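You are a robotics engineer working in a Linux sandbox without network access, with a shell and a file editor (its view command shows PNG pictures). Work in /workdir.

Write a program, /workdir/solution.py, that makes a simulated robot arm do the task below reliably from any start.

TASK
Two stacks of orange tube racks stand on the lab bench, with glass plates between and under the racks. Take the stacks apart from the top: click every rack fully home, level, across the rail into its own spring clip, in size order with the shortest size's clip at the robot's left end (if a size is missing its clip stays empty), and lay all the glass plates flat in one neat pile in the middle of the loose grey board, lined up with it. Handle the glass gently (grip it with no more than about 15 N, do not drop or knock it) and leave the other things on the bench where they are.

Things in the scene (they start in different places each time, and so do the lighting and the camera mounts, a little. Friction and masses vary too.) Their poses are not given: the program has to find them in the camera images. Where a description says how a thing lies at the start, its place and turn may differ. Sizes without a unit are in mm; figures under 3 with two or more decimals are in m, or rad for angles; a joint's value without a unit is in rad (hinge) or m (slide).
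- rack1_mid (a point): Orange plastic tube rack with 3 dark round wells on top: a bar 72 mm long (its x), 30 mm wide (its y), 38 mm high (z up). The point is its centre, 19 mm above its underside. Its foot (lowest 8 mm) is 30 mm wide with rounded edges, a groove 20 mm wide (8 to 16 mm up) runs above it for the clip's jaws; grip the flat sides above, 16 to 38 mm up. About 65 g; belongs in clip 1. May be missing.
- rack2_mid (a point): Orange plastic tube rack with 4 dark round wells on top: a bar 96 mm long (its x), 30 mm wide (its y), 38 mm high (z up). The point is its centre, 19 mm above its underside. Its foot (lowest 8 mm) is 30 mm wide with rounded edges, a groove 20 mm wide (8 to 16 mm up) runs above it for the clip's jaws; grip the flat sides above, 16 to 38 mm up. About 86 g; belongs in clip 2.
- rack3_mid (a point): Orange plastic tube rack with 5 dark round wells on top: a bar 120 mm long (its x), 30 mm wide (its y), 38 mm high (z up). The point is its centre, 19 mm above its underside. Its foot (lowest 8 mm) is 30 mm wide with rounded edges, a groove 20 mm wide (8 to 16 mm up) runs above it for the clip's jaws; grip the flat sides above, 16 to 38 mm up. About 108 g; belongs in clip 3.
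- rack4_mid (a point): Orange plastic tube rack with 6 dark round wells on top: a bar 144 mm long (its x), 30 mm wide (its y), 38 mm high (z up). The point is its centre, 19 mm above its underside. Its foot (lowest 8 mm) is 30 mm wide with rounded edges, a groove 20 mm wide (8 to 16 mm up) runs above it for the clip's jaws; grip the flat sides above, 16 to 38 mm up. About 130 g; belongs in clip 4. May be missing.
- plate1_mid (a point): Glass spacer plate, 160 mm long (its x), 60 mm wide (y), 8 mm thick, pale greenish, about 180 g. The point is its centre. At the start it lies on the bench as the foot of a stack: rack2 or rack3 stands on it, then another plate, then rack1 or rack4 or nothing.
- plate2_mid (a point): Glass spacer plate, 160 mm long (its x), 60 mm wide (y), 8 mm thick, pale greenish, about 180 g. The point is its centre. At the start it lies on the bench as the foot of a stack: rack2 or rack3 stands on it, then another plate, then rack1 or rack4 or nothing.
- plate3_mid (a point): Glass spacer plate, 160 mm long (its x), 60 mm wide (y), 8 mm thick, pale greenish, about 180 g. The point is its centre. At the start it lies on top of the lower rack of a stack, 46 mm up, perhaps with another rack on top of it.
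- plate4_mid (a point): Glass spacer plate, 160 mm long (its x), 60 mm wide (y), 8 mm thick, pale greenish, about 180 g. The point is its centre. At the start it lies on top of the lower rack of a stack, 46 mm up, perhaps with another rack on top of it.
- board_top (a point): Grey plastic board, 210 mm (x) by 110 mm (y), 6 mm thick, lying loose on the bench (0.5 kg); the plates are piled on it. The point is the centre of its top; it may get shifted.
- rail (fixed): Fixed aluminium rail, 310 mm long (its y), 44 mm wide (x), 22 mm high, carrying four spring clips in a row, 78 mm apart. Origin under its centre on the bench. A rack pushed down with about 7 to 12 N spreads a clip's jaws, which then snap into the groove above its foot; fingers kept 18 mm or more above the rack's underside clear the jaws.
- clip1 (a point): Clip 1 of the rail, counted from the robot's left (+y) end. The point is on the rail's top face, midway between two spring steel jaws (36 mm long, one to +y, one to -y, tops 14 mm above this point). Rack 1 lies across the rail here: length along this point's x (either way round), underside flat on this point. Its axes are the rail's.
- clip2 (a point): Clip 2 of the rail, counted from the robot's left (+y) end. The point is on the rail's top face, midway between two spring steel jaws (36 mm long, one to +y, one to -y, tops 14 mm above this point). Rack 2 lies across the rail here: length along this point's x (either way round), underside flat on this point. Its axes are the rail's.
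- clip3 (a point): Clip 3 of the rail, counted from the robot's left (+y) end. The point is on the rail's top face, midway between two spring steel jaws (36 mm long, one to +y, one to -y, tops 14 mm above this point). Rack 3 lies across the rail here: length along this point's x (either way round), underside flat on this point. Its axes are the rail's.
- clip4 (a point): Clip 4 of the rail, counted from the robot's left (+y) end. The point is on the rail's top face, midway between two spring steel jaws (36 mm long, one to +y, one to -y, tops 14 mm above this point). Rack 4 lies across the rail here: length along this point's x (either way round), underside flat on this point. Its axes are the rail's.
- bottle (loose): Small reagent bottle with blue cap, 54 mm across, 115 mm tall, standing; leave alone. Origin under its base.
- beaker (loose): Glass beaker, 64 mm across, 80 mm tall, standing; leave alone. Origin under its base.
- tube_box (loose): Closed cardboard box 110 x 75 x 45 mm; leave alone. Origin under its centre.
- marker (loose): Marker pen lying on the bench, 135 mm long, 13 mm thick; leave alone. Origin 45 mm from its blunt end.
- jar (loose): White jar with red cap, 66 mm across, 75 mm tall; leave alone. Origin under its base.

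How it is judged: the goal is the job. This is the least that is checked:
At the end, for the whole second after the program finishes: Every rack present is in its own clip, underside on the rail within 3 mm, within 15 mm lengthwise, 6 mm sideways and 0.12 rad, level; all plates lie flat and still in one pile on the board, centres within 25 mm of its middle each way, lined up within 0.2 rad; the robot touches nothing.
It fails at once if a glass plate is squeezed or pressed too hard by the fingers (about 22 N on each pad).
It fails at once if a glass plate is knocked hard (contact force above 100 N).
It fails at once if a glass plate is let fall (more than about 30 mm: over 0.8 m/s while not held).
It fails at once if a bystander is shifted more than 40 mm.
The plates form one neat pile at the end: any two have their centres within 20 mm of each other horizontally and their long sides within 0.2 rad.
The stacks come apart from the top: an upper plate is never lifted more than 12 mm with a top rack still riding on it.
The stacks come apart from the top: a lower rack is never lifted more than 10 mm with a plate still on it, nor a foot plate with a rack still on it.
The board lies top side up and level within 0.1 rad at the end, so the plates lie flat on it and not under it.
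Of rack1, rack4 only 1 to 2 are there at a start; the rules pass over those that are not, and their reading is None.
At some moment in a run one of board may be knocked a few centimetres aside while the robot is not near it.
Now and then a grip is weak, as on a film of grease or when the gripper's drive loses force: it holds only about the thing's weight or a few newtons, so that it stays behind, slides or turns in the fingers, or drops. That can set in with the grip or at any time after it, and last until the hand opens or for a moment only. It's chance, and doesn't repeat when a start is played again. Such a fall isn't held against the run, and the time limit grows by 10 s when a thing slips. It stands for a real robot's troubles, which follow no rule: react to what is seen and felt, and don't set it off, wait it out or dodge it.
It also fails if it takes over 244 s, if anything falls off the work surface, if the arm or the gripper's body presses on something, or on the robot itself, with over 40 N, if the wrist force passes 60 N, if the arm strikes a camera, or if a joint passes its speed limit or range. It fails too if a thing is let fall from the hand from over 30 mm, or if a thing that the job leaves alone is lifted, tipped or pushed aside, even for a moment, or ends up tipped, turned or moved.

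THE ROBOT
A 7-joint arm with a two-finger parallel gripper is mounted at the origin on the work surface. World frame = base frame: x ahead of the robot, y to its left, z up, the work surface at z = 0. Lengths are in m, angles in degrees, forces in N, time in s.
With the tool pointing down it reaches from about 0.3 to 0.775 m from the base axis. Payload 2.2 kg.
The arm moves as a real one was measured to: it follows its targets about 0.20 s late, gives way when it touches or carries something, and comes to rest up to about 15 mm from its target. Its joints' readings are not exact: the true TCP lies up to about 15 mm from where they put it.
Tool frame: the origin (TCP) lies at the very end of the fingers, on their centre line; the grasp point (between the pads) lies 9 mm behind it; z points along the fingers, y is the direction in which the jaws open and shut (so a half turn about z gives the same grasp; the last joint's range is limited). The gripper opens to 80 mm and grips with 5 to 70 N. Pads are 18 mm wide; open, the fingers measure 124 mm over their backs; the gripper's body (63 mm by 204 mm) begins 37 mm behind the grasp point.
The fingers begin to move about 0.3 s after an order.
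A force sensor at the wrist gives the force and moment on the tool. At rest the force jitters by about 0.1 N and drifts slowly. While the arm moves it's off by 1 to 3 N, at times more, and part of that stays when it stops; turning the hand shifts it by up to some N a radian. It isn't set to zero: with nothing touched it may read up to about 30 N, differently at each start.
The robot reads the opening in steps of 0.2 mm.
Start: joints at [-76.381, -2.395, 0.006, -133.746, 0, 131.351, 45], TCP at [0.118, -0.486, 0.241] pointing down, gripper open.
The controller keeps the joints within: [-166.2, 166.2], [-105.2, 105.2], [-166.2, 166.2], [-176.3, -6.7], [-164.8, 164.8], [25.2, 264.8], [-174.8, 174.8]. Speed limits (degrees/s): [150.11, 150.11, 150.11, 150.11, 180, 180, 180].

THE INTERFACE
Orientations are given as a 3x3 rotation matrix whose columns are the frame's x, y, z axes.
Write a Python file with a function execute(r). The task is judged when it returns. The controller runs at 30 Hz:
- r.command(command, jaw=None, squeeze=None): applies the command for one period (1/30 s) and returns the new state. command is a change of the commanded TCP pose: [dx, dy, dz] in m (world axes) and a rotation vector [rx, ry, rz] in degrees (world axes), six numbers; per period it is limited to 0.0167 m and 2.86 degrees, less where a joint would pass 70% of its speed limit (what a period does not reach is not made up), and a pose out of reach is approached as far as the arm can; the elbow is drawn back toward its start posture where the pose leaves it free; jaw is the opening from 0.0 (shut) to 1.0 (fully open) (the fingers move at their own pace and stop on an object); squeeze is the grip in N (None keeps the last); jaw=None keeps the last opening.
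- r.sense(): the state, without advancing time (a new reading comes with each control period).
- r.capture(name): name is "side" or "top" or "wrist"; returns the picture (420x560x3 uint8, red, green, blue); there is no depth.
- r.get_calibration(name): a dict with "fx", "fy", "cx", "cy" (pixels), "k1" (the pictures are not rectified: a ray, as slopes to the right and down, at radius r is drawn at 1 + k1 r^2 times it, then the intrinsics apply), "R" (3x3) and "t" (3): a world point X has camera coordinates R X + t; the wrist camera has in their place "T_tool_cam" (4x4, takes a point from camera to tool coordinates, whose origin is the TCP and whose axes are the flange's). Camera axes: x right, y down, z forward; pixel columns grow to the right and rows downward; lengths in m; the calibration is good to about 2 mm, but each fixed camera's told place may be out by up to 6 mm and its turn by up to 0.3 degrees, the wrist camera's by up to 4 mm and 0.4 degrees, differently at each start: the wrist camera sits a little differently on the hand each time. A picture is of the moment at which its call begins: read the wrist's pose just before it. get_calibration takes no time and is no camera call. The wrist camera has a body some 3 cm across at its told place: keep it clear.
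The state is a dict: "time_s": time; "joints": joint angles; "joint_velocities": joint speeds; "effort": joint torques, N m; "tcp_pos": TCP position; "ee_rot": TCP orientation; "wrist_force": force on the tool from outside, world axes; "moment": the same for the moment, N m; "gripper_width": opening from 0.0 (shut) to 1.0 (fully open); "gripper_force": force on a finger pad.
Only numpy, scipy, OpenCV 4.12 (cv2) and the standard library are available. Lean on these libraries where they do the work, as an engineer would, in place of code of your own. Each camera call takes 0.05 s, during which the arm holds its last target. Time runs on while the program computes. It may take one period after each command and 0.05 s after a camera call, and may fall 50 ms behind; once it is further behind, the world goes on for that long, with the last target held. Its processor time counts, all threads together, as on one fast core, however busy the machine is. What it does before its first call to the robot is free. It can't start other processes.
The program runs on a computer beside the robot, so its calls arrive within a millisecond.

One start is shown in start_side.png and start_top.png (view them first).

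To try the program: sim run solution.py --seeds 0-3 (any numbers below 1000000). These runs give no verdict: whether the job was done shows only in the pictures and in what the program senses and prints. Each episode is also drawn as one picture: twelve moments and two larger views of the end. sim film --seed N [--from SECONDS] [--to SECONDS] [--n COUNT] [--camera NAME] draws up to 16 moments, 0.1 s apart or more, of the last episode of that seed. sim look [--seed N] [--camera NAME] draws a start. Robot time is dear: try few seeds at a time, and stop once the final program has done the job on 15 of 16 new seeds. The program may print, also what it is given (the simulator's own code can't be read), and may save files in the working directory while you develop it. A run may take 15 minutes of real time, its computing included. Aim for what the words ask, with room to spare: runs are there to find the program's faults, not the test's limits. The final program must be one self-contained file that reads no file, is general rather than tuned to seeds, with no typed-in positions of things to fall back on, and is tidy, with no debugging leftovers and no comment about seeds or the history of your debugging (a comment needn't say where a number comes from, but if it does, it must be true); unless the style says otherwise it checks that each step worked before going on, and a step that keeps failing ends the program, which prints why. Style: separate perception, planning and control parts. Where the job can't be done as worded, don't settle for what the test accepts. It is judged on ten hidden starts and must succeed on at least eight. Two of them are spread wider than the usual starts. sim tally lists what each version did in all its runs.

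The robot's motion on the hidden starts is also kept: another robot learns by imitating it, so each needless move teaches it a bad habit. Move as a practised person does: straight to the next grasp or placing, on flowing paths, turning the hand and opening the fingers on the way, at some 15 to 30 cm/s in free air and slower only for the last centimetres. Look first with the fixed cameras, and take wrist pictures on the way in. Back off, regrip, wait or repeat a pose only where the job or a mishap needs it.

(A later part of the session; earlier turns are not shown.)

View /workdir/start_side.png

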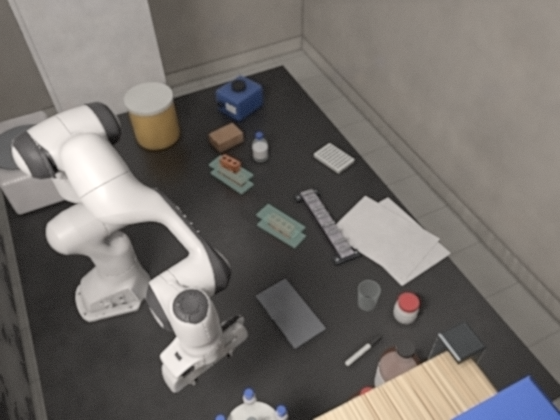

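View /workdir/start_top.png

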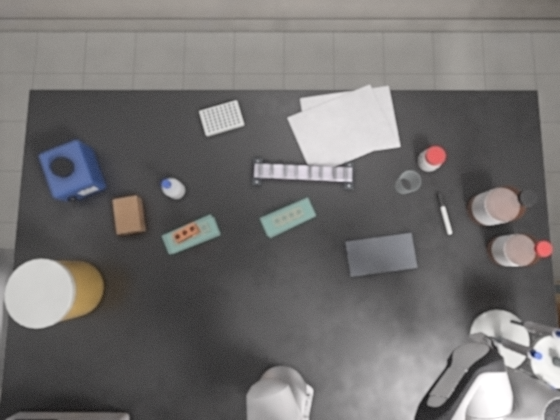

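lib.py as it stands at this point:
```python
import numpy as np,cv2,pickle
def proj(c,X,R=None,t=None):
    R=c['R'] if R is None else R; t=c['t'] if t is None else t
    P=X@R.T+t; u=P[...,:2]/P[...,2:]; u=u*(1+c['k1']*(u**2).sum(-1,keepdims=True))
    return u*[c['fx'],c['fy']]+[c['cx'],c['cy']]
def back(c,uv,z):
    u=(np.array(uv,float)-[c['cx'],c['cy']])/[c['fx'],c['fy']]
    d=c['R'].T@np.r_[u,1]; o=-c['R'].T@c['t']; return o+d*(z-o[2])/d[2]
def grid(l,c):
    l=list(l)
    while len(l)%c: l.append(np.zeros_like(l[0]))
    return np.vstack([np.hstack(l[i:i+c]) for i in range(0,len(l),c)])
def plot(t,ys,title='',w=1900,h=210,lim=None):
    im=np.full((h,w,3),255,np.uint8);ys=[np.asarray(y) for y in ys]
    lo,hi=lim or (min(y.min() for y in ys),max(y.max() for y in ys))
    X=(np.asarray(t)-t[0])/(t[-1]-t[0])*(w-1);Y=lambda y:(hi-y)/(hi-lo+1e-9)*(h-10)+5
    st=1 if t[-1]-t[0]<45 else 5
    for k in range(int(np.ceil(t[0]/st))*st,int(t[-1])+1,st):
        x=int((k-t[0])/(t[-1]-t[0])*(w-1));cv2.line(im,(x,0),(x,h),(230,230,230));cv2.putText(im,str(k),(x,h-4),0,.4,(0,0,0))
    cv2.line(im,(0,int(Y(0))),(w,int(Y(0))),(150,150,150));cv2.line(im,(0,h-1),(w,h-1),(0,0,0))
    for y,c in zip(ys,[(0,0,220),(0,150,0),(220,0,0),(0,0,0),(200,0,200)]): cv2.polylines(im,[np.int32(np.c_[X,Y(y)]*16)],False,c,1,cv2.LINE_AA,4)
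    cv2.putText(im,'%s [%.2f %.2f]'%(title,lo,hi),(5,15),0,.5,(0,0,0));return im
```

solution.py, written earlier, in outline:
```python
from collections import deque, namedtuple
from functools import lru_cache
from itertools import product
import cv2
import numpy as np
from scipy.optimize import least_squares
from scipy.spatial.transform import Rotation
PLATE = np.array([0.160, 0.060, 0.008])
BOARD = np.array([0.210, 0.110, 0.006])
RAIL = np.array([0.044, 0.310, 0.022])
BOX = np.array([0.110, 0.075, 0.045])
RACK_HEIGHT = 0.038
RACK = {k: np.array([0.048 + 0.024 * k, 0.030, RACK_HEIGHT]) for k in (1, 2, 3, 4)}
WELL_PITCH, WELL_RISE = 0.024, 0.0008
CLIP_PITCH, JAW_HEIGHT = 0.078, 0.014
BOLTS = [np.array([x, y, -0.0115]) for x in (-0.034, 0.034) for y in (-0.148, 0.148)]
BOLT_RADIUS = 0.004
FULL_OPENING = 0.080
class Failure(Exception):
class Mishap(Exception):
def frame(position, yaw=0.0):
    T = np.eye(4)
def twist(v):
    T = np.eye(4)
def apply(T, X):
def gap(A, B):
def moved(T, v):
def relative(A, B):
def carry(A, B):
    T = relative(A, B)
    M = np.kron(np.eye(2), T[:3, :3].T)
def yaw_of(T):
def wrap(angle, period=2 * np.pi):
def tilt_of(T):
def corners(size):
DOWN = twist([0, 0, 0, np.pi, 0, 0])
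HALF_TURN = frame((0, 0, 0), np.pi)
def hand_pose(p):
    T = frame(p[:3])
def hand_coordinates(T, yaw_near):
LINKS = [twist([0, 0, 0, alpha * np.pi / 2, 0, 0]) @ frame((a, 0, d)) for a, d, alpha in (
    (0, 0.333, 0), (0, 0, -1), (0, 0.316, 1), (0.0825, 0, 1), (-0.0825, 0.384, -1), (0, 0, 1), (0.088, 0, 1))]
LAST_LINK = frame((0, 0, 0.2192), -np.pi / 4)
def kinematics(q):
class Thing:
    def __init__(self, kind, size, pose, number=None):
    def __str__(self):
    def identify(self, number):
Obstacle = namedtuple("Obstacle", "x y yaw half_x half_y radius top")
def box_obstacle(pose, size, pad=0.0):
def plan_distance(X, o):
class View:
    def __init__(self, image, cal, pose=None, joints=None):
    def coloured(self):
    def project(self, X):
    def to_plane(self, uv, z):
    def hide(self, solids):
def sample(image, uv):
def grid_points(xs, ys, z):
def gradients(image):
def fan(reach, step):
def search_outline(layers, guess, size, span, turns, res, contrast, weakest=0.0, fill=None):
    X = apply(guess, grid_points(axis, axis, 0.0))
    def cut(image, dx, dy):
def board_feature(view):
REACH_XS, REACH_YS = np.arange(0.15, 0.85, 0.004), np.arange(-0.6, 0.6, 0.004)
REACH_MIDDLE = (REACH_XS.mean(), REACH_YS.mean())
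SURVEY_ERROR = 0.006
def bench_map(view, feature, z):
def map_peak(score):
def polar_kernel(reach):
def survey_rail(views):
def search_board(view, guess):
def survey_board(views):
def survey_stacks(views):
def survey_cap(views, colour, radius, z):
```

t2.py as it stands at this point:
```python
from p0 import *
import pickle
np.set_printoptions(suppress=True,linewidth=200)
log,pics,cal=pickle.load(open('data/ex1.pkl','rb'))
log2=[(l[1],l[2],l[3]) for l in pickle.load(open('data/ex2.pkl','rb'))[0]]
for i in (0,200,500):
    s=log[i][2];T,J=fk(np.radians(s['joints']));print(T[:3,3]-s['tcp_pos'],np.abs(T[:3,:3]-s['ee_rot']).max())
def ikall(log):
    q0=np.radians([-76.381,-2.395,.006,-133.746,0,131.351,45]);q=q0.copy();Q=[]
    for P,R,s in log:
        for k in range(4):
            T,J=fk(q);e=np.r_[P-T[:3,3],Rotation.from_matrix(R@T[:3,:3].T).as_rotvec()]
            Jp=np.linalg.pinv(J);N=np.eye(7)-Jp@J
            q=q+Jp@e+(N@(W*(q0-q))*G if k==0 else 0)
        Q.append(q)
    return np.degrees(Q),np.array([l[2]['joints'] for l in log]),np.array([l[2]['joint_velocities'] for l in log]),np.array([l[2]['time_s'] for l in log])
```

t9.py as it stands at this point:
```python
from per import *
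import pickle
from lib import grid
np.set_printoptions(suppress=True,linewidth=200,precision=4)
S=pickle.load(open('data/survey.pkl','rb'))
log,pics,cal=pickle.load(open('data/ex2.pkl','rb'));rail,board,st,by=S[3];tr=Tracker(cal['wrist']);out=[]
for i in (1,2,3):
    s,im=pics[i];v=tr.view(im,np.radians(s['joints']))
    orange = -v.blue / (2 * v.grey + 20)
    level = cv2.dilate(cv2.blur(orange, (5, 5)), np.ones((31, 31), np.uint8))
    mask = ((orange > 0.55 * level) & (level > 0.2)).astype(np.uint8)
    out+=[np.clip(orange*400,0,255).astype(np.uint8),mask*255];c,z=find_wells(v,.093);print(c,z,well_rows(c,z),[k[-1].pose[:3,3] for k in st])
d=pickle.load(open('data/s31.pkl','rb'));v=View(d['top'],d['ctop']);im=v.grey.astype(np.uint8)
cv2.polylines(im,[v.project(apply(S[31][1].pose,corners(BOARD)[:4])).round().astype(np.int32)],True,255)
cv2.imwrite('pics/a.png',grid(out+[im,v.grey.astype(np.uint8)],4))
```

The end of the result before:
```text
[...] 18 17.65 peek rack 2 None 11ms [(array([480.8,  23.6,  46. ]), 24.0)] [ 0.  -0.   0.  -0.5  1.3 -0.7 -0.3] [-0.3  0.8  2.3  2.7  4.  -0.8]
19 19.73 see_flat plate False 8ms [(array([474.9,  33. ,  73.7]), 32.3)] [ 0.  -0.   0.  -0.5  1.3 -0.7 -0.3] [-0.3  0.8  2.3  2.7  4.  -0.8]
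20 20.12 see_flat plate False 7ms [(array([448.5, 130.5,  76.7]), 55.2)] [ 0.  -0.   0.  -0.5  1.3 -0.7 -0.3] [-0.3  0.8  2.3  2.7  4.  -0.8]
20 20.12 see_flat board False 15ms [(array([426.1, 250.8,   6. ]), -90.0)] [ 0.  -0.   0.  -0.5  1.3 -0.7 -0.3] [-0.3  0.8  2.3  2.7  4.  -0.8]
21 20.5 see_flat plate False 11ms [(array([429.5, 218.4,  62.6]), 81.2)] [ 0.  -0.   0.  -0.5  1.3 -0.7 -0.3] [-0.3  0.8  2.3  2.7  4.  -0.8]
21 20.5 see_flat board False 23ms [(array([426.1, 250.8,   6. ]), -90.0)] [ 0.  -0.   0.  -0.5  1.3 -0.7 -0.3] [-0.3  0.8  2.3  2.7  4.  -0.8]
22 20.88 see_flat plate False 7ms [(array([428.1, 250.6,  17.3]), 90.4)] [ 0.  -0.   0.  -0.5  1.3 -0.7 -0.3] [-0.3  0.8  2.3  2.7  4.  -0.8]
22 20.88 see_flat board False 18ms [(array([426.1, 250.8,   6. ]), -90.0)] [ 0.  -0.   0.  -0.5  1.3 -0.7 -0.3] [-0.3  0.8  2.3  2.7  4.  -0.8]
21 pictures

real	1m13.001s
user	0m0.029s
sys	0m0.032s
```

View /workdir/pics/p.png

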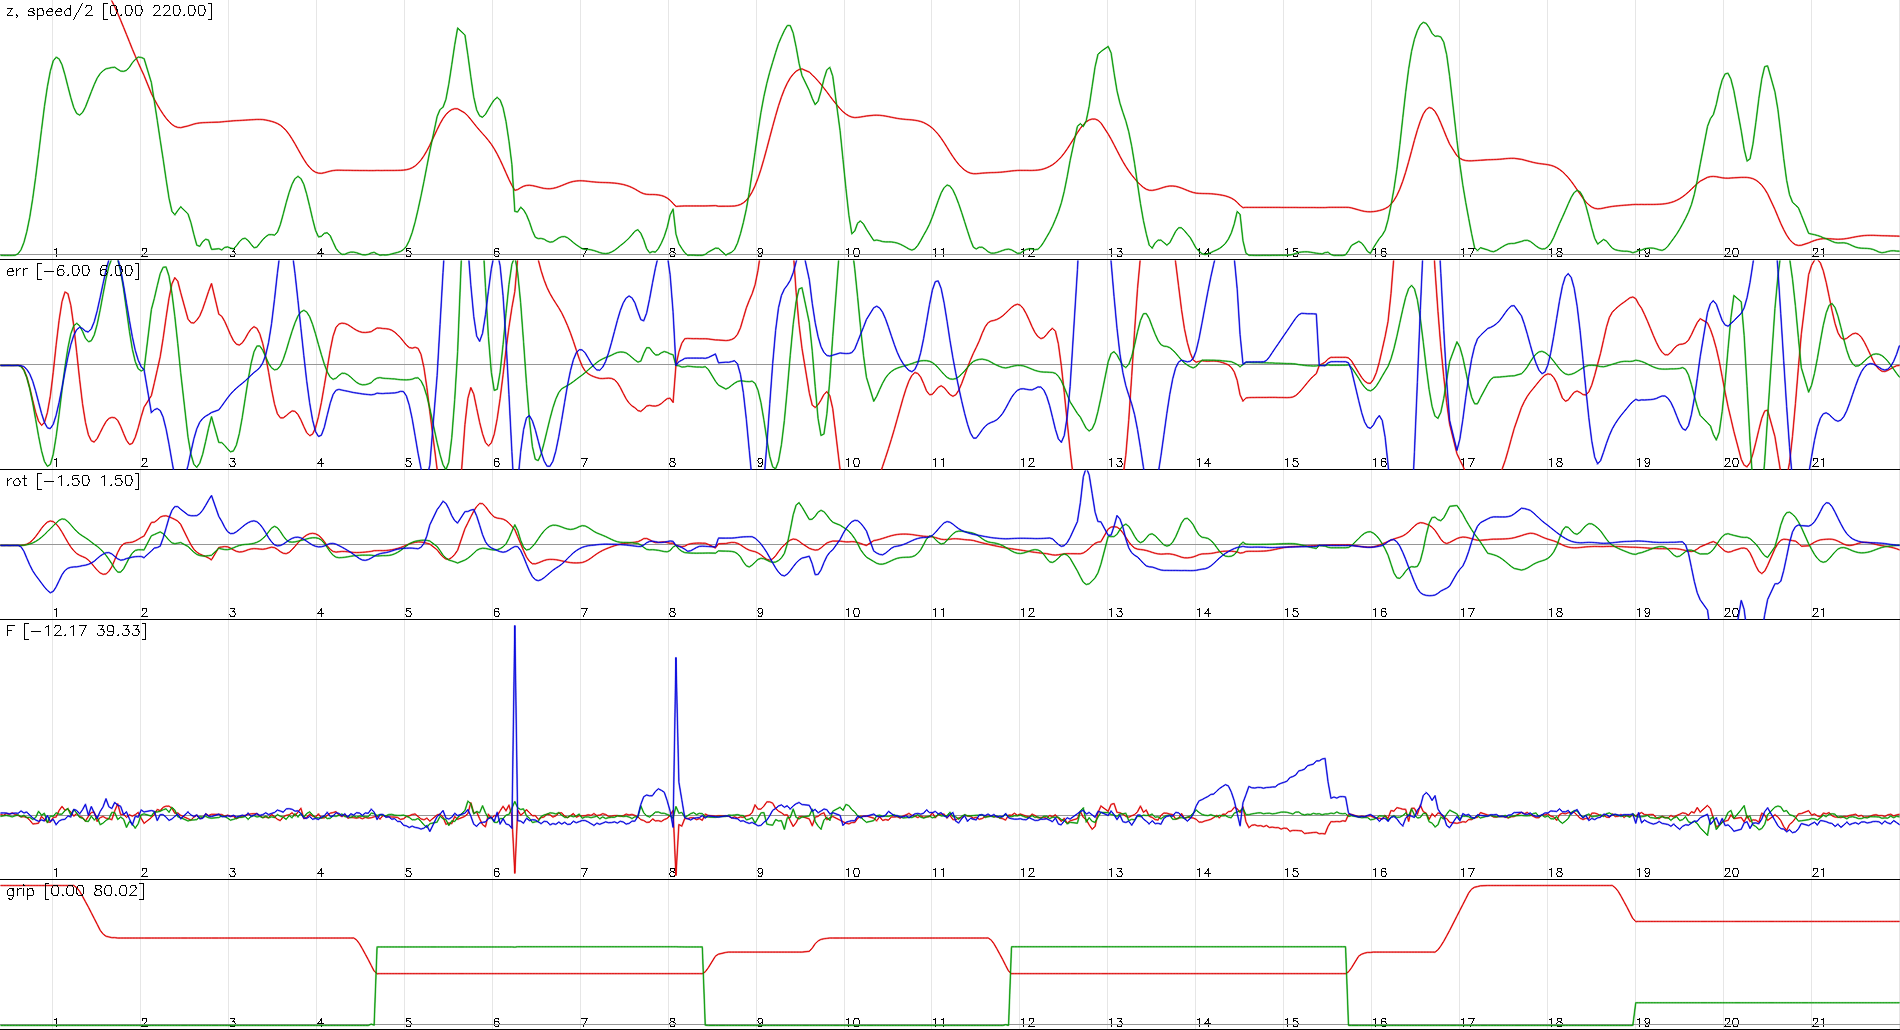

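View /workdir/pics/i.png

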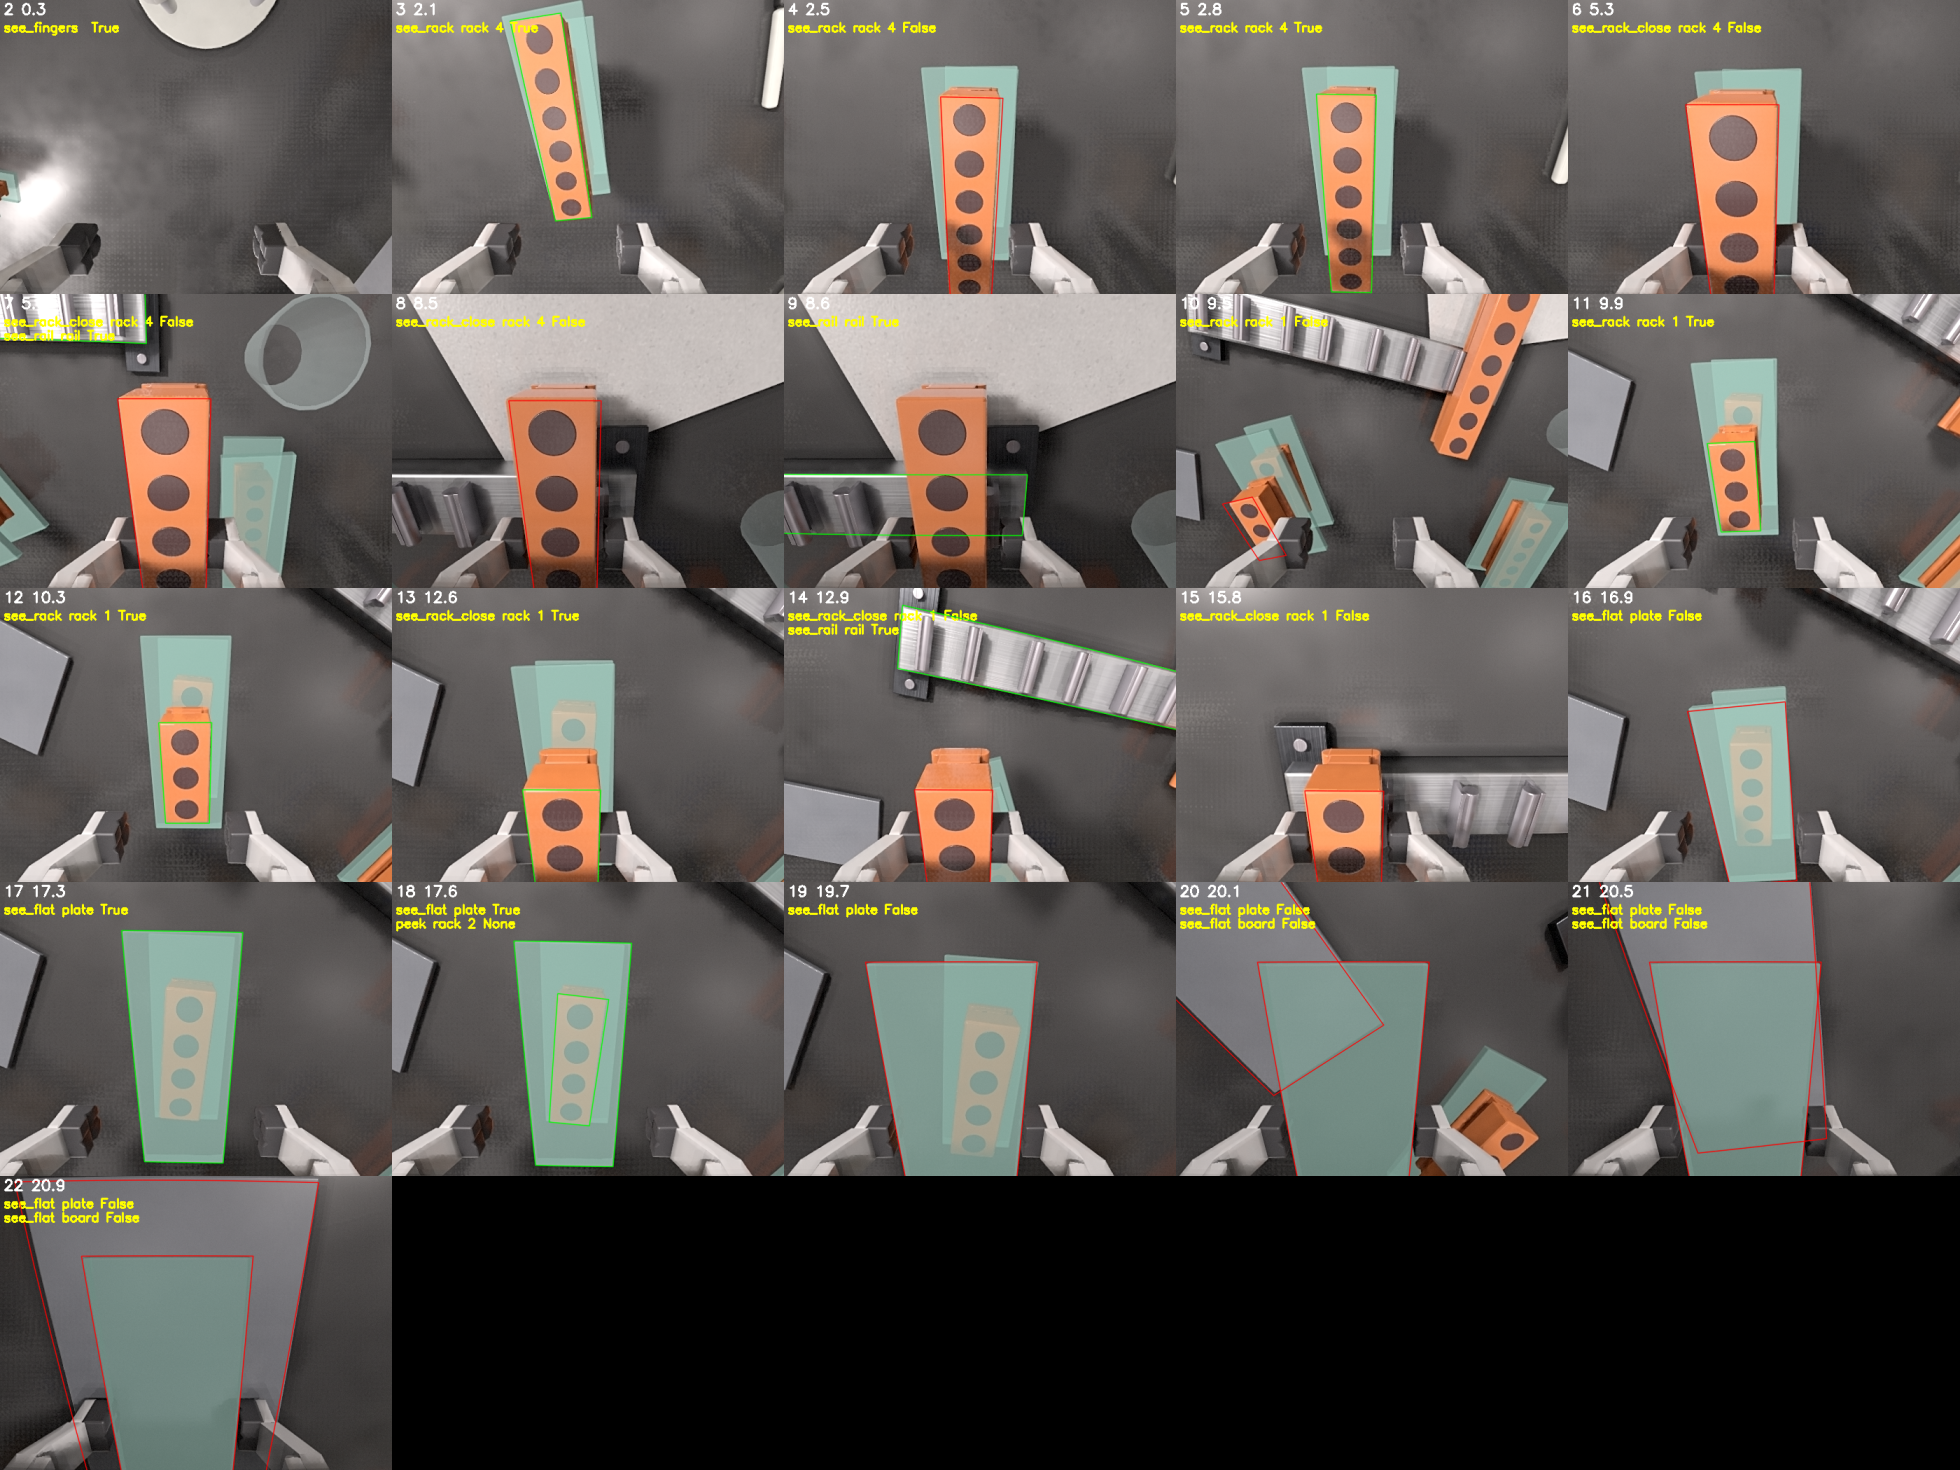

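```bash
cd /workdir; cat > dyn.py <<'E'
from solution import *
MS=[4.970684,0.646926,3.228604,3.587895,1.225946,1.666555,0.735522+.8]
CM=np.array([(0.003875,0.002081,-0.04762),(-0.003141,-0.02872,0.003495),(2.7518e-2,3.9252e-2,-6.6502e-2),(-5.317e-2,1.04419e-1,2.7454e-2),(-1.1953e-2,4.1065e-2,-3.8437e-2),(6.0149e-2,-1.4117e-2,-1.0517e-2),(0.003,0,.102)])
IN=np.array([(.7,.7,.009),(.008,.028,.026),(.037,.036,.011),(.026,.0196,.028),(.0355,.029,.0086),(.002,.0044,.0054),(.016,.014,.007)])
def frames(q):
    T=np.eye(4);o=[]
    for l,a in zip(LINKS,q): T=T@l@frame((0,0,0),a);o.append(T)
    return np.array(o)
def mass(q):
    F=frames(q);M=np.zeros((7,7));ax=F[:,:3,2];g=np.zeros(7);Y=[]
    for i in range(7):
        c=apply(F[i],CM[i]);m=(np.arange(7)<=i)[:,None]
        Jv=(np.cross(ax,c-F[:,:3,3])*m).T;Jw=F[i,:3,:3].T@(ax*m).T
        M+=MS[i]*Jv.T@Jv+Jw.T@(IN[i][:,None]*Jw);g+=MS[i]*9.81*Jv[2]
        for k in range(3): Y.append(9.81*(np.cross(ax,F[i,:3,k])*m)[:,2])
    return M,g,np.array(Y).T
E
cat > id1.py <<'E'
from dyn import *
import pickle
np.set_printoptions(suppress=True,linewidth=200,precision=3)
logs=[pickle.load(open('data/ex1.pkl','rb'))[0],[(l[1],l[2],l[3]) for l in pickle.load(open('data/ex2.pkl','rb'))[0]]]
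D=[]
for log in logs:
    t=np.array([l[2]['time_s'] for l in log]);q=np.radians([l[2]['joints'] for l in log]);v=np.radians([l[2]['joint_velocities'] for l in log]);tau=np.array([l[2]['effort'] for l in log])
    Qc=[];Js=[];N=[];G=[];Y=[];M=[]
    for l,qq in zip(log,q):
        T=frame(l[0]);T[:3,:3]=l[1];x=qq.copy()
        for _ in range(3):
            A,J=kinematics(x);x=x+np.linalg.pinv(J)@gap(T,A)
        J=kinematics(qq)[1];n=np.linalg.svd(J)[2][-1];Qc.append(x);Js.append(J);N.append(n*np.sign(n[2]));m,g,y=mass(qq);G.append(g);Y.append(y);M.append(m)
    D.append(dict(t=t,q=q,v=v,tau=tau,qc=np.array(Qc),J=np.array(Js),n=np.array(N),g=np.array(G),Y=np.array(Y),M=np.array(M)))
pickle.dump(D,open('data/id.pkl','wb'))
def delayed(d,dl,tf):
    tt=np.arange(0,d['t'][-1]+.01,.002);i=np.clip(np.searchsorted(d['t']-1/30,tt-dl,side='right')-1,0,None)
    from scipy.signal import lfilter
    a=np.exp(-.002/tf);x=d['qc'][i];x=lfilter([1-a],[1,-a],x-x[0],axis=0)+x[0]
    return np.stack([np.interp(d['t'],tt,x[:,j]) for j in range(7)],1)
def res(p,e):
    R=[]
    for d,E in zip(D,e):
        J=d['J'];Kq,Dq,Kx,Dx=p[:7],p[7:14],np.repeat(p[14:16],3),np.repeat(p[16:18],3)
        f=Kx*np.einsum('nij,nj->ni',J,E)-Dx*np.einsum('nij,nj->ni',J,d['v'])
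        r=d['tau']-d['g']-d['Y']@p[18:]*.1-(Kq*E-Dq*d['v']+np.einsum('nij,ni->nj',J,f))
        u=Kq*d['n'];u/=np.linalg.norm(u,axis=1,keepdims=True);R.append((r-u*(u*r).sum(1,keepdims=True)).ravel())
    return np.r_[np.concatenate(R),p[18:]]
p0=np.r_[40,30,50,25,35,25,10,4,6,5,5,3,2,1,400,15,37,2,np.zeros(21)]
for dl in (0,.02,.04,.06,.08):
  for tf in (.002,.03,.06):
    e=[delayed(d,dl,tf)-d['q'] for d in D];r=least_squares(res,p0,args=(e,),x_scale='jac',max_nfev=15)
    print(dl,tf,r.fun.std().round(4),r.x[:18].round(1))
print(r.x[18:])
E
python3 id1.py
```

```text
0 0.002 0.3587 [ 31.3  37.1  31.2  19.3  16.   19.4  -0.   10.3   8.6   7.7   5.9  -3.6   2.1  -0.4 140.8   0.1  12.4  -0. ]
0 0.03 0.3454 [ 35.9  43.6  36.   20.9  18.2  22.8  -0.   10.4   9.8   7.4   6.1  -3.2   2.5  -0.4 168.5   0.1  13.2  -0. ]
0 0.06 0.3416 [ 39.1  50.   38.9  21.7  20.3  25.7  -0.    9.9  10.5   6.4   5.9  -2.9   2.5  -0.4 192.4   0.1  11.9  -0. ]
0.02 0.002 0.3498 [ 34.1  40.4  34.2  20.2  17.1  21.2  -0.   10.5   9.3   7.7   6.1  -3.4   2.4  -0.4 155.9   0.1  13.3  -0. ]
0.02 0.03 0.3427 [ 38.4  47.7  38.1  21.4  19.4  24.7  -0.   10.3  10.5   6.8   6.   -3.    2.6  -0.4 184.6   0.1  13.1  -0. ]
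0.02 0.06 0.345 [ 41.7  54.6  40.8  21.6  21.7  27.5  -0.    9.7  11.    5.6   5.6  -2.7   2.5  -0.4 209.3   0.1  10.8  -0.1]
0.04 0.002 0.3431 [ 39.4  49.   38.6  21.4  19.6  25.1  -0.   10.4  10.7   6.6   6.   -3.    2.7  -0.4 188.9   0.1  13.4  -0. ]
0.04 0.03 0.3464 [ 42.2  53.9  40.6  21.6  21.1  27.1  -0.   10.1  11.3   5.8   5.7  -2.8   2.7  -0.4 206.4   0.1  12.2  -0. ]
0.04 0.06 0.3575 [ 45.2  59.9  42.2  21.3  23.4  29.2  -0.1   9.3  11.2   4.3   5.1  -2.7   2.3  -0.4 225.5   0.2   8.5  -0.1]
0.06 0.002 0.3431 [ 39.5  49.1  38.7  21.5  19.7  25.2  -0.   10.3  10.8   6.6   6.   -3.    2.7  -0.4 189.5   0.1  13.4  -0. ]
0.06 0.03 0.357 [ 45.3  58.6  41.9  21.3  22.5  28.7  -0.1   9.9  11.6   4.7   5.3  -2.7   2.5  -0.4 221.    0.2  10.4  -0.1]
0.06 0.06 0.3757 [ 48.5  63.7  42.5  20.8  24.9  30.2  -0.1   9.   11.    3.1   4.6  -2.7   1.9  -0.4 233.2   0.2   5.1  -0.1]
0.08 0.002 0.3561 [ 45.3  58.   41.7  21.4  22.2  28.5  -0.1  10.1  11.7   4.8   5.4  -2.8   2.6  -0.4 218.4   0.2  11.2  -0.1]
0.08 0.03 0.3767 [ 49.2  63.   42.   21.   24.   29.9  -0.1   9.8  11.6   3.3   4.9  -2.8   2.2  -0.4 229.1   0.2   7.2  -0.1]
0.08 0.06 0.3996 [ 52.6  66.1  41.7  20.6  26.3  30.6  -0.1   8.8  10.3   1.7   4.1  -2.8   1.4  -0.4 230.9   0.2   0.8  -0.1]
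[ 0.     0.    -0.    -0.804 -1.281  0.     0.186  0.112  1.281  1.383  0.443 -0.112 -0.858 -0.037  0.443  0.065  0.33   0.037  0.04   0.113 -0.33 ]
```

```bash
cd /workdir; cat > id2.py <<'E'
from dyn import *
import pickle
np.set_printoptions(suppress=True,linewidth=200,precision=3)
logs=[pickle.load(open('data/ex1.pkl','rb'))[0],[(l[1],l[2],l[3]) for l in pickle.load(open('data/ex2.pkl','rb'))[0]]]
D=pickle.load(open('data/id.pkl','rb'));dt=1/150;W=np.array([0,0,1,0,1,0,0]);q0=np.radians([-76.381,-2.395,.006,-133.746,0,131.351,45])
for d,log in zip(D,logs):
    q=d['q'][0].copy();Q=[];Js=[];E=[]
    for P,R,s in log:
        T=frame(P);T[:3,:3]=R
        for k in range(3):
            A,J=kinematics(q);Jp=np.linalg.pinv(J);q=q+Jp@gap(T,A)+((np.eye(7)-Jp@J)@(W*(q0-q))*.024 if k==0 else 0)
        Q.append(q);A=frame(s['tcp_pos']);A[:3,:3]=s['ee_rot'];E.append(gap(A,T));Js.append(J)
    d['Q']=np.array(Q);d['E']=np.array(E);d['Jc']=np.array(Js)
def sim(P,d):
    B=len(P);Kq,Dq,f=P[:,:7],P[:,7:14],P[:,14:21];Kx=np.repeat(P[:,21:23],3,1);Dx=np.repeat(P[:,23:25],3,1);arm,dl,tf=P[:,25],P[:,26],P[:,27]
    q=np.tile(d['q'][0],(B,1));v=0*q;qf=q.copy();tt=np.arange(0,d['t'][-1]+dt,dt);out=[];I=np.eye(7)
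    idx=np.clip(np.searchsorted(d['t']-1/30,tt+1e-6,side='right')-1,0,None);Qt=d['Q'][idx];last=-1
    sh=dl/dt;s0=np.floor(sh).astype(int);fr=(sh-s0)[:,None];a=(1-np.exp(-dt/tf))[:,None]
    for n,i in enumerate(idx):
        if i!=last:
            J=d['J'][i];M=d['M'][i]+arm[:,None,None]*I;K=Kq[:,:,None]*I+J.T@(Kx[:,:,None]*J);Dm=M+dt*(Dq[:,:,None]*I+J.T@(Dx[:,:,None]*J));last=i
        qf+=a*(Qt[np.maximum(n-s0,0)]*(1-fr)+Qt[np.maximum(n-s0-1,0)]*fr-qf)
        rhs=M@v[...,None]+dt*K@(qf-q)[...,None]
        for _ in range(2): v=np.linalg.solve(Dm+dt*(f/np.sqrt(v*v+1e-6))[:,:,None]*I,rhs)[...,0]
        out.append(q);q=q+dt*v
    out=np.array(out)[np.minimum(np.round(d['t']/dt).astype(int),len(out)-1)]
    return np.einsum('nij,nbj->bni',(d['Jc']+0*d['J']),out-d['Q'][:,None])
for d in D:
    d['El']=np.einsum('nij,nj->ni',d['J'],d['q']-d['qc'])
p0=np.r_[40,30,50,25,35,25,10,4,6,5,5,3,2,1,[.7]*4,.5,.4,.25,400,15,37,2,.1,.03,.03]
w=np.r_[[1e3]*3,[200]*3]
def R(X):
    P=p0*np.exp(X);o=[]
    for d in D:
        S=sim(P,d)
        if 'corr' not in d or True:
            # second-order correction of the linearised error, from the first parameter set
            q=d['Q']+np.einsum('nij,nj->ni',np.linalg.pinv(d['Jc']),S[0]) if 'corr' not in d else None
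            if q is not None: d['corr']=np.array([gap(kinematics(a)[0],kinematics(b)[0]) for a,b in zip(q,d['Q'])])-S[0]
        o.append(((S+d['corr']-d['E'])*w).reshape(len(P),-1))
    return np.hstack(o+[X*3])
if __name__=='__main__':
  x=np.zeros(len(p0))
  for it in range(10):
    if it in(3,6): [d.pop('corr') for d in D]
    r=R(np.vstack([x,x+.03*np.eye(len(x))]));Jm=(r[1:]-r[0]).T/.03
    c=[x-np.linalg.solve(Jm.T@Jm+l*np.eye(len(x)),Jm.T@r[0]) for l in (1,30,300,3000,3e4)]
    rc=(R(np.array(c))**2).mean(1);x=c[rc.argmin()];print(it,r[0].std(),rc.min()**.5,flush=True)
  P=p0*np.exp(x);print(P[:7],P[7:14],P[14:21],P[21:]);np.save('data/P.npy',P)
  from lib import plot
  ims=[]
  for d in D:
    S=sim(P[None],d)[0]+d['corr'];lag=np.einsum('nij,nj->ni',d['J'],d['v'])*.19
    for k in range(3): ims.append(plot(d['t'],[(d['E']+lag)[:,k]*1e3,(S+lag)[:,k]*1e3],str(k),h=170))
  cv2.imwrite('pics/a.png',np.vstack(ims))
E
time OMP_NUM_THREADS=1 python3 id2.py
```

View /workdir/pics/a.png

```text
0 52.460413982452025 53.97052466196778
1 52.09257977356794 53.68202629069664
2 51.75404934955893 nan
/workdir/id2.py:24: RuntimeWarning: overflow encountered in multiply
  for _ in range(2): v=np.linalg.solve(Dm+dt*(f/np.sqrt(v*v+1e-6))[:,:,None]*I,rhs)[...,0]
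/workdir/id2.py:23: RuntimeWarning: overflow encountered in matmul
  rhs=M@v[...,None]+dt*K@(qf-q)[...,None]
/workdir/id2.py:48: RuntimeWarning: overflow encountered in square
  rc=(R(np.array(c))**2).mean(1);x=c[rc.argmin()];print(it,r[0].std(),rc.min()**.5,flush=True)
numpy/linalg/_linalg.py:2431: RuntimeWarning: invalid value encountered in det
  r = _umath_linalg.det(a, signature=signature)
Traceback (most recent call last):
  File "/workdir/id2.py", line 46, in <module>
    r=R(np.vstack([x,x+.03*np.eye(len(x))]));Jm=(r[1:]-r[0]).T/.03
  File "/workdir/id2.py", line 39, in R
    if q is not None: d['corr']=np.array([gap(kinematics(a)[0],kinematics(b)[0]) for a,b in zip(q,d['Q'])])-S[0]
                                          ~~~^^^^^^^^^^^^^^^^^^^^^^^^^^^^^^^^^^^
  File "/workdir/solution.py", line 63, in gap
    return np.r_[A[:3, 3] - B[:3, 3], Rotation.from_matrix(A[:3, :3] @ B[:3, :3].T).as_rotvec()]
                                      ~~~~~~~~~~~~~~~~~~~~^^^^^^^^^^^^^^^^^^^^^^^^^
  File "scipy/spatial/transform/_rotation.pyx", line 1159, in scipy.spatial.transform._rotation.Rotation.from_matrix
numpy.linalg.LinAlgError: SVD did not converge

real	0m4.566s
user	0m4.465s
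sys	0m0.072s
```

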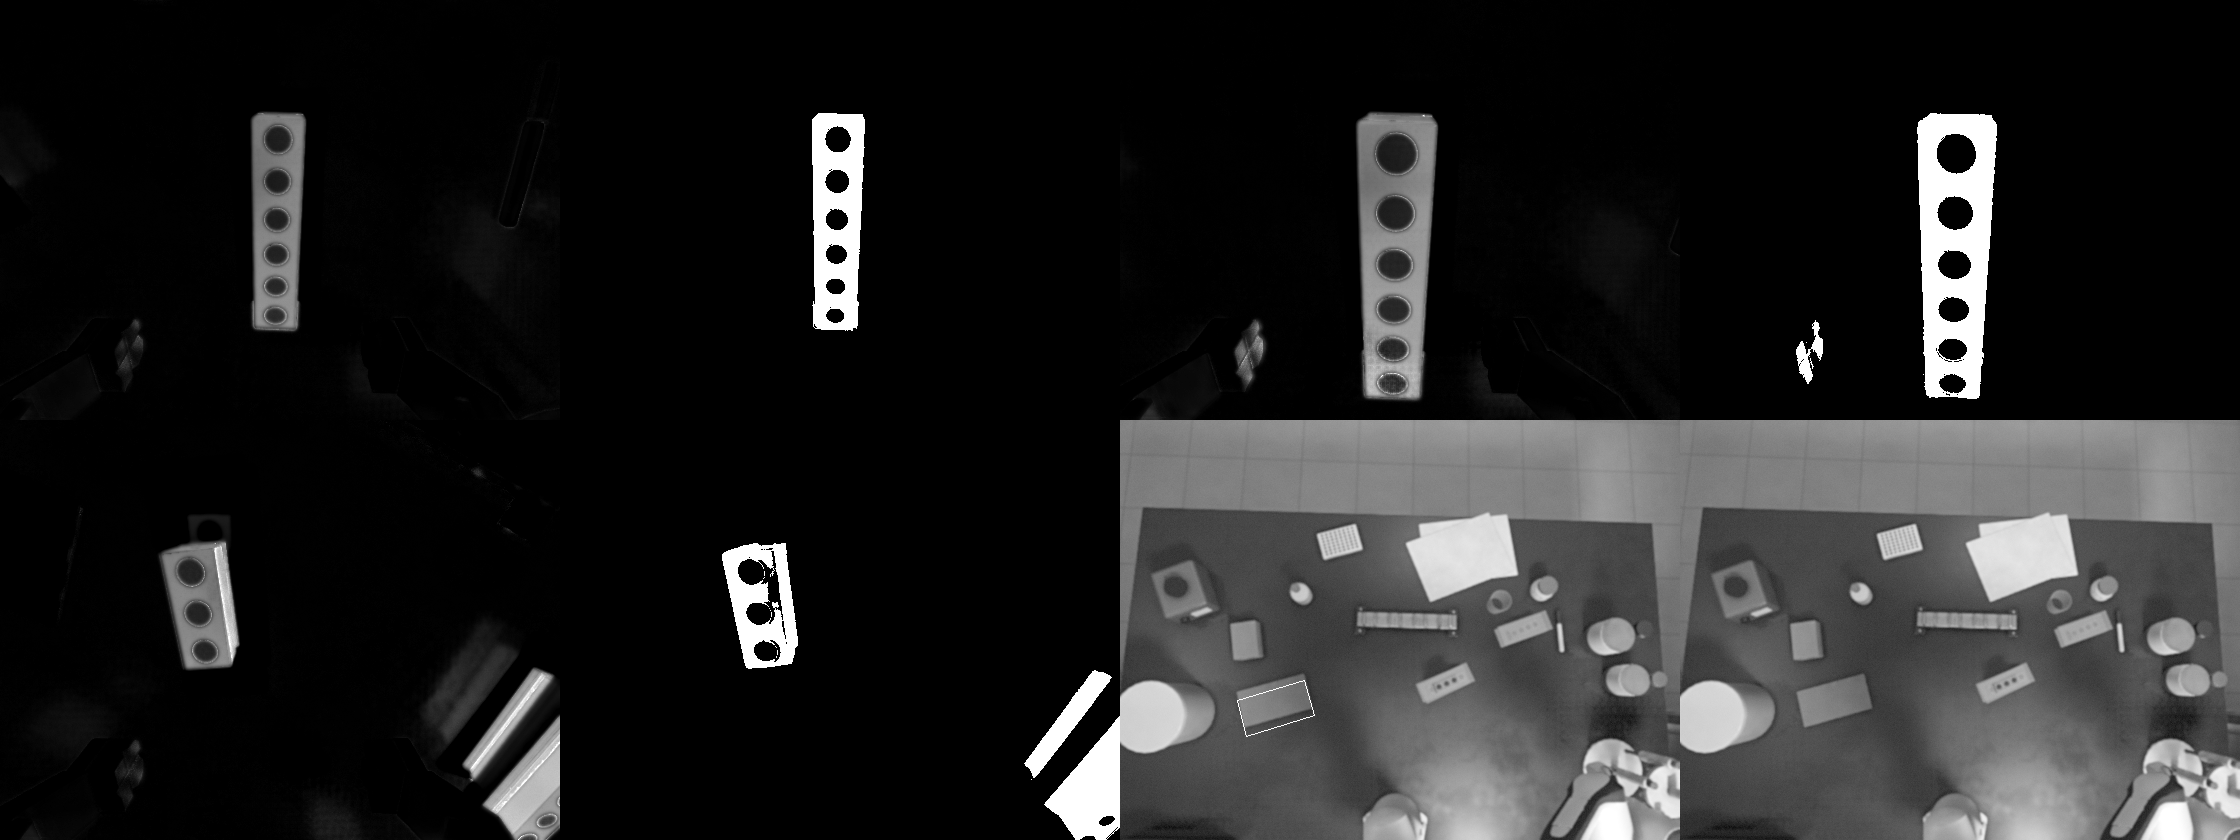

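```bash
cd /workdir; OMP_NUM_THREADS=1 python3 - <<'E'
from id2 import *
for d in D:
    S=sim(p0[None],d)[0]
    print(np.c_[d['t'],S[:,:3]*1e3,d['E'][:,:3]*1e3,np.degrees(d['Q']-d['q'])][:400:25].round(1))
print(D[0]['M'][0])
E
```

```text
[[  0.   -0.   -0.    0.   -0.   -0.    0.    0.   -0.    0.   -0.   -0.   -0.    0. ]
 [  0.9 -30.4 -29.7   1.7 -39.9 -33.2  -1.    3.4  -3.1   2.5  -3.8   0.9   2.    6.5]
 [  1.7 -40.  -20.6  10.2 -51.7 -25.2   6.9   4.4   5.3   1.3   4.9  -2.    0.5   8.7]
 [  2.5  -3.1   2.2   0.8  -6.7   3.9  -0.9   2.3   1.1  -2.2   1.8  -1.   -0.9   1.4]
 [  3.4  -2.3   0.3  -0.1  -5.    0.8  -2.2   2.    0.5  -1.8   1.3   0.1  -0.8   0.5]
 [  4.4  -0.1   0.1  24.4  -4.2   0.4  26.2   1.9   3.2  -1.8  -0.1  -0.8   4.    1.1]
 [  5.2  -0.7   0.1  -0.8  -3.4   0.5  -1.6   1.5  -0.1  -1.3  -0.   -0.    0.9   0.6]
 [  6.2  -2.   -4.4  -1.5  -5.5  -5.1  -2.9   1.5  -0.2  -0.8  -0.1   0.6   0.8  -1.2]
 [  7.  -10.2 -25.2  -6.3 -13.5 -28.7 -10.4   1.7  -0.2   1.7   1.5  -1.6  -1.7  -7.7]
 [  7.8  -9.  -11.3   1.2 -12.7 -13.7  -1.2   1.5   2.    0.1   3.5  -1.2  -2.3  -5.1]
 [  8.7  -2.9  -0.3   0.9  -4.6  -0.9  -1.2   1.8   0.7  -1.7   1.6   0.8  -1.4  -1.3]
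 [  9.6  -2.2  -0.2   4.5  -3.9  -2.2   2.3   1.5   0.9  -1.4   1.3   1.5  -0.8  -1.6]
 [ 10.5  -3.7  -0.3   0.5  -8.5  -2.    1.4   1.4   0.9  -1.3   1.2   1.3   0.7  -1.4]
 [ 11.3  -2.   -0.1  -0.3  -6.3  -2.1  -0.8   1.3   0.4  -1.2   0.8   1.7   0.4  -1.7]
 [ 12.3  -3.3  -0.3   2.3  -6.5  -2.1   1.2   1.2   1.   -1.1   1.6   1.6  -0.6  -1.6]
 [ 13.3  -2.7  -0.2   1.4  -5.8  -2.    0.4   1.1   0.8  -1.    1.4   1.5  -0.6  -1.6]]
[[  0.   -0.   -0.   -0.   -0.   -0.   -0.    0.   -0.    0.   -0.    0.    0.1  -0. ]
 [  0.9 -33.6 -29.4   2.6 -42.9 -32.    0.7   4.   -2.4   2.2  -3.4   0.7   2.5  -5.8]
 [  1.7 -34.8  -5.8  14.2 -44.7  -6.   11.4   3.1   6.4   0.4   6.1  -2.3  -0.   -4.9]
 [  2.6  -0.6   1.   -1.3  -1.3   2.8  -3.6   2.    0.3  -2.    1.4  -0.7  -2.   -0.6]
 [  3.5  -0.9  -0.7  11.3  -2.7   1.3  14.2   1.9   1.7  -1.8  -0.3  -1.3   3.1   1.3]
 [  4.4   3.5 -12.9  -5.2   2.4 -13.1  -7.4   2.1  -2.4  -0.9  -2.5  -0.1   1.1   1.4]
 [  5.2  10.4 -38.8 -11.5  11.2 -48.7 -16.9   3.7  -5.6   1.7  -4.3   2.1  -0.7   1. ]
 [  6.1  -0.7  -7.5  -3.3   1.5 -11.5  -6.5   2.   -0.8  -0.8   0.4   1.   -1.7   0.8]
 [  7.   -4.7  -1.4  17.   -4.6  -4.8  13.7   2.    2.7  -1.7   1.    0.4   0.9   1. ]
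 [  7.8  -0.1  -0.6  -2.1  -2.4  -0.8  -2.2   1.8  -0.4  -1.5  -0.4  -1.8   1.2   2. ]
 [  8.7   5.3   2.2  -4.9   4.7   2.6  -8.1  -0.2  -2.   -0.   -1.5  -0.5   0.3 -16.1]
 [  9.5   3.6  -1.4  -5.2   6.4  -0.7  -8.9  -3.2  -1.8   3.3  -0.3   0.7  -2.4 -66.2]
 [ 10.4  -1.7  -1.2  -3.4  -0.5  -1.7  -7.5  -3.4  -0.6   3.6   0.9  -0.1  -2.3 -97.4]
 [ 11.3  -0.6  -9.    1.   -0.6 -11.9  -3.5   0.3  -0.1   1.1   0.6  -0.3  -1.1 -77. ]
 [ 12.1   8.4 -27.3   5.2   9.8 -36.2   2.    4.3   0.6   0.3   0.2  -1.4   0.7 -47.4]
 [ 13.   -4.8  -2.8   2.9  -7.4  -5.7   1.7   2.1   1.7  -1.9   2.3  -0.1  -1.4 -60.3]]
[[ 1.183 -0.013  1.16  -0.008 -0.03   0.    -0.009]
 [-0.013  1.765 -0.013 -0.845 -0.014 -0.131 -0.   ]
 [ 1.16  -0.013  1.176 -0.008 -0.031  0.    -0.009]
 [-0.008 -0.845 -0.008  1.045  0.024  0.172 -0.001]
 [-0.03  -0.014 -0.031  0.024  0.027  0.001  0.005]
 [ 0.    -0.131  0.     0.172  0.001  0.055 -0.   ]
 [-0.009 -0.    -0.009 -0.001  0.005 -0.     0.007]]
```

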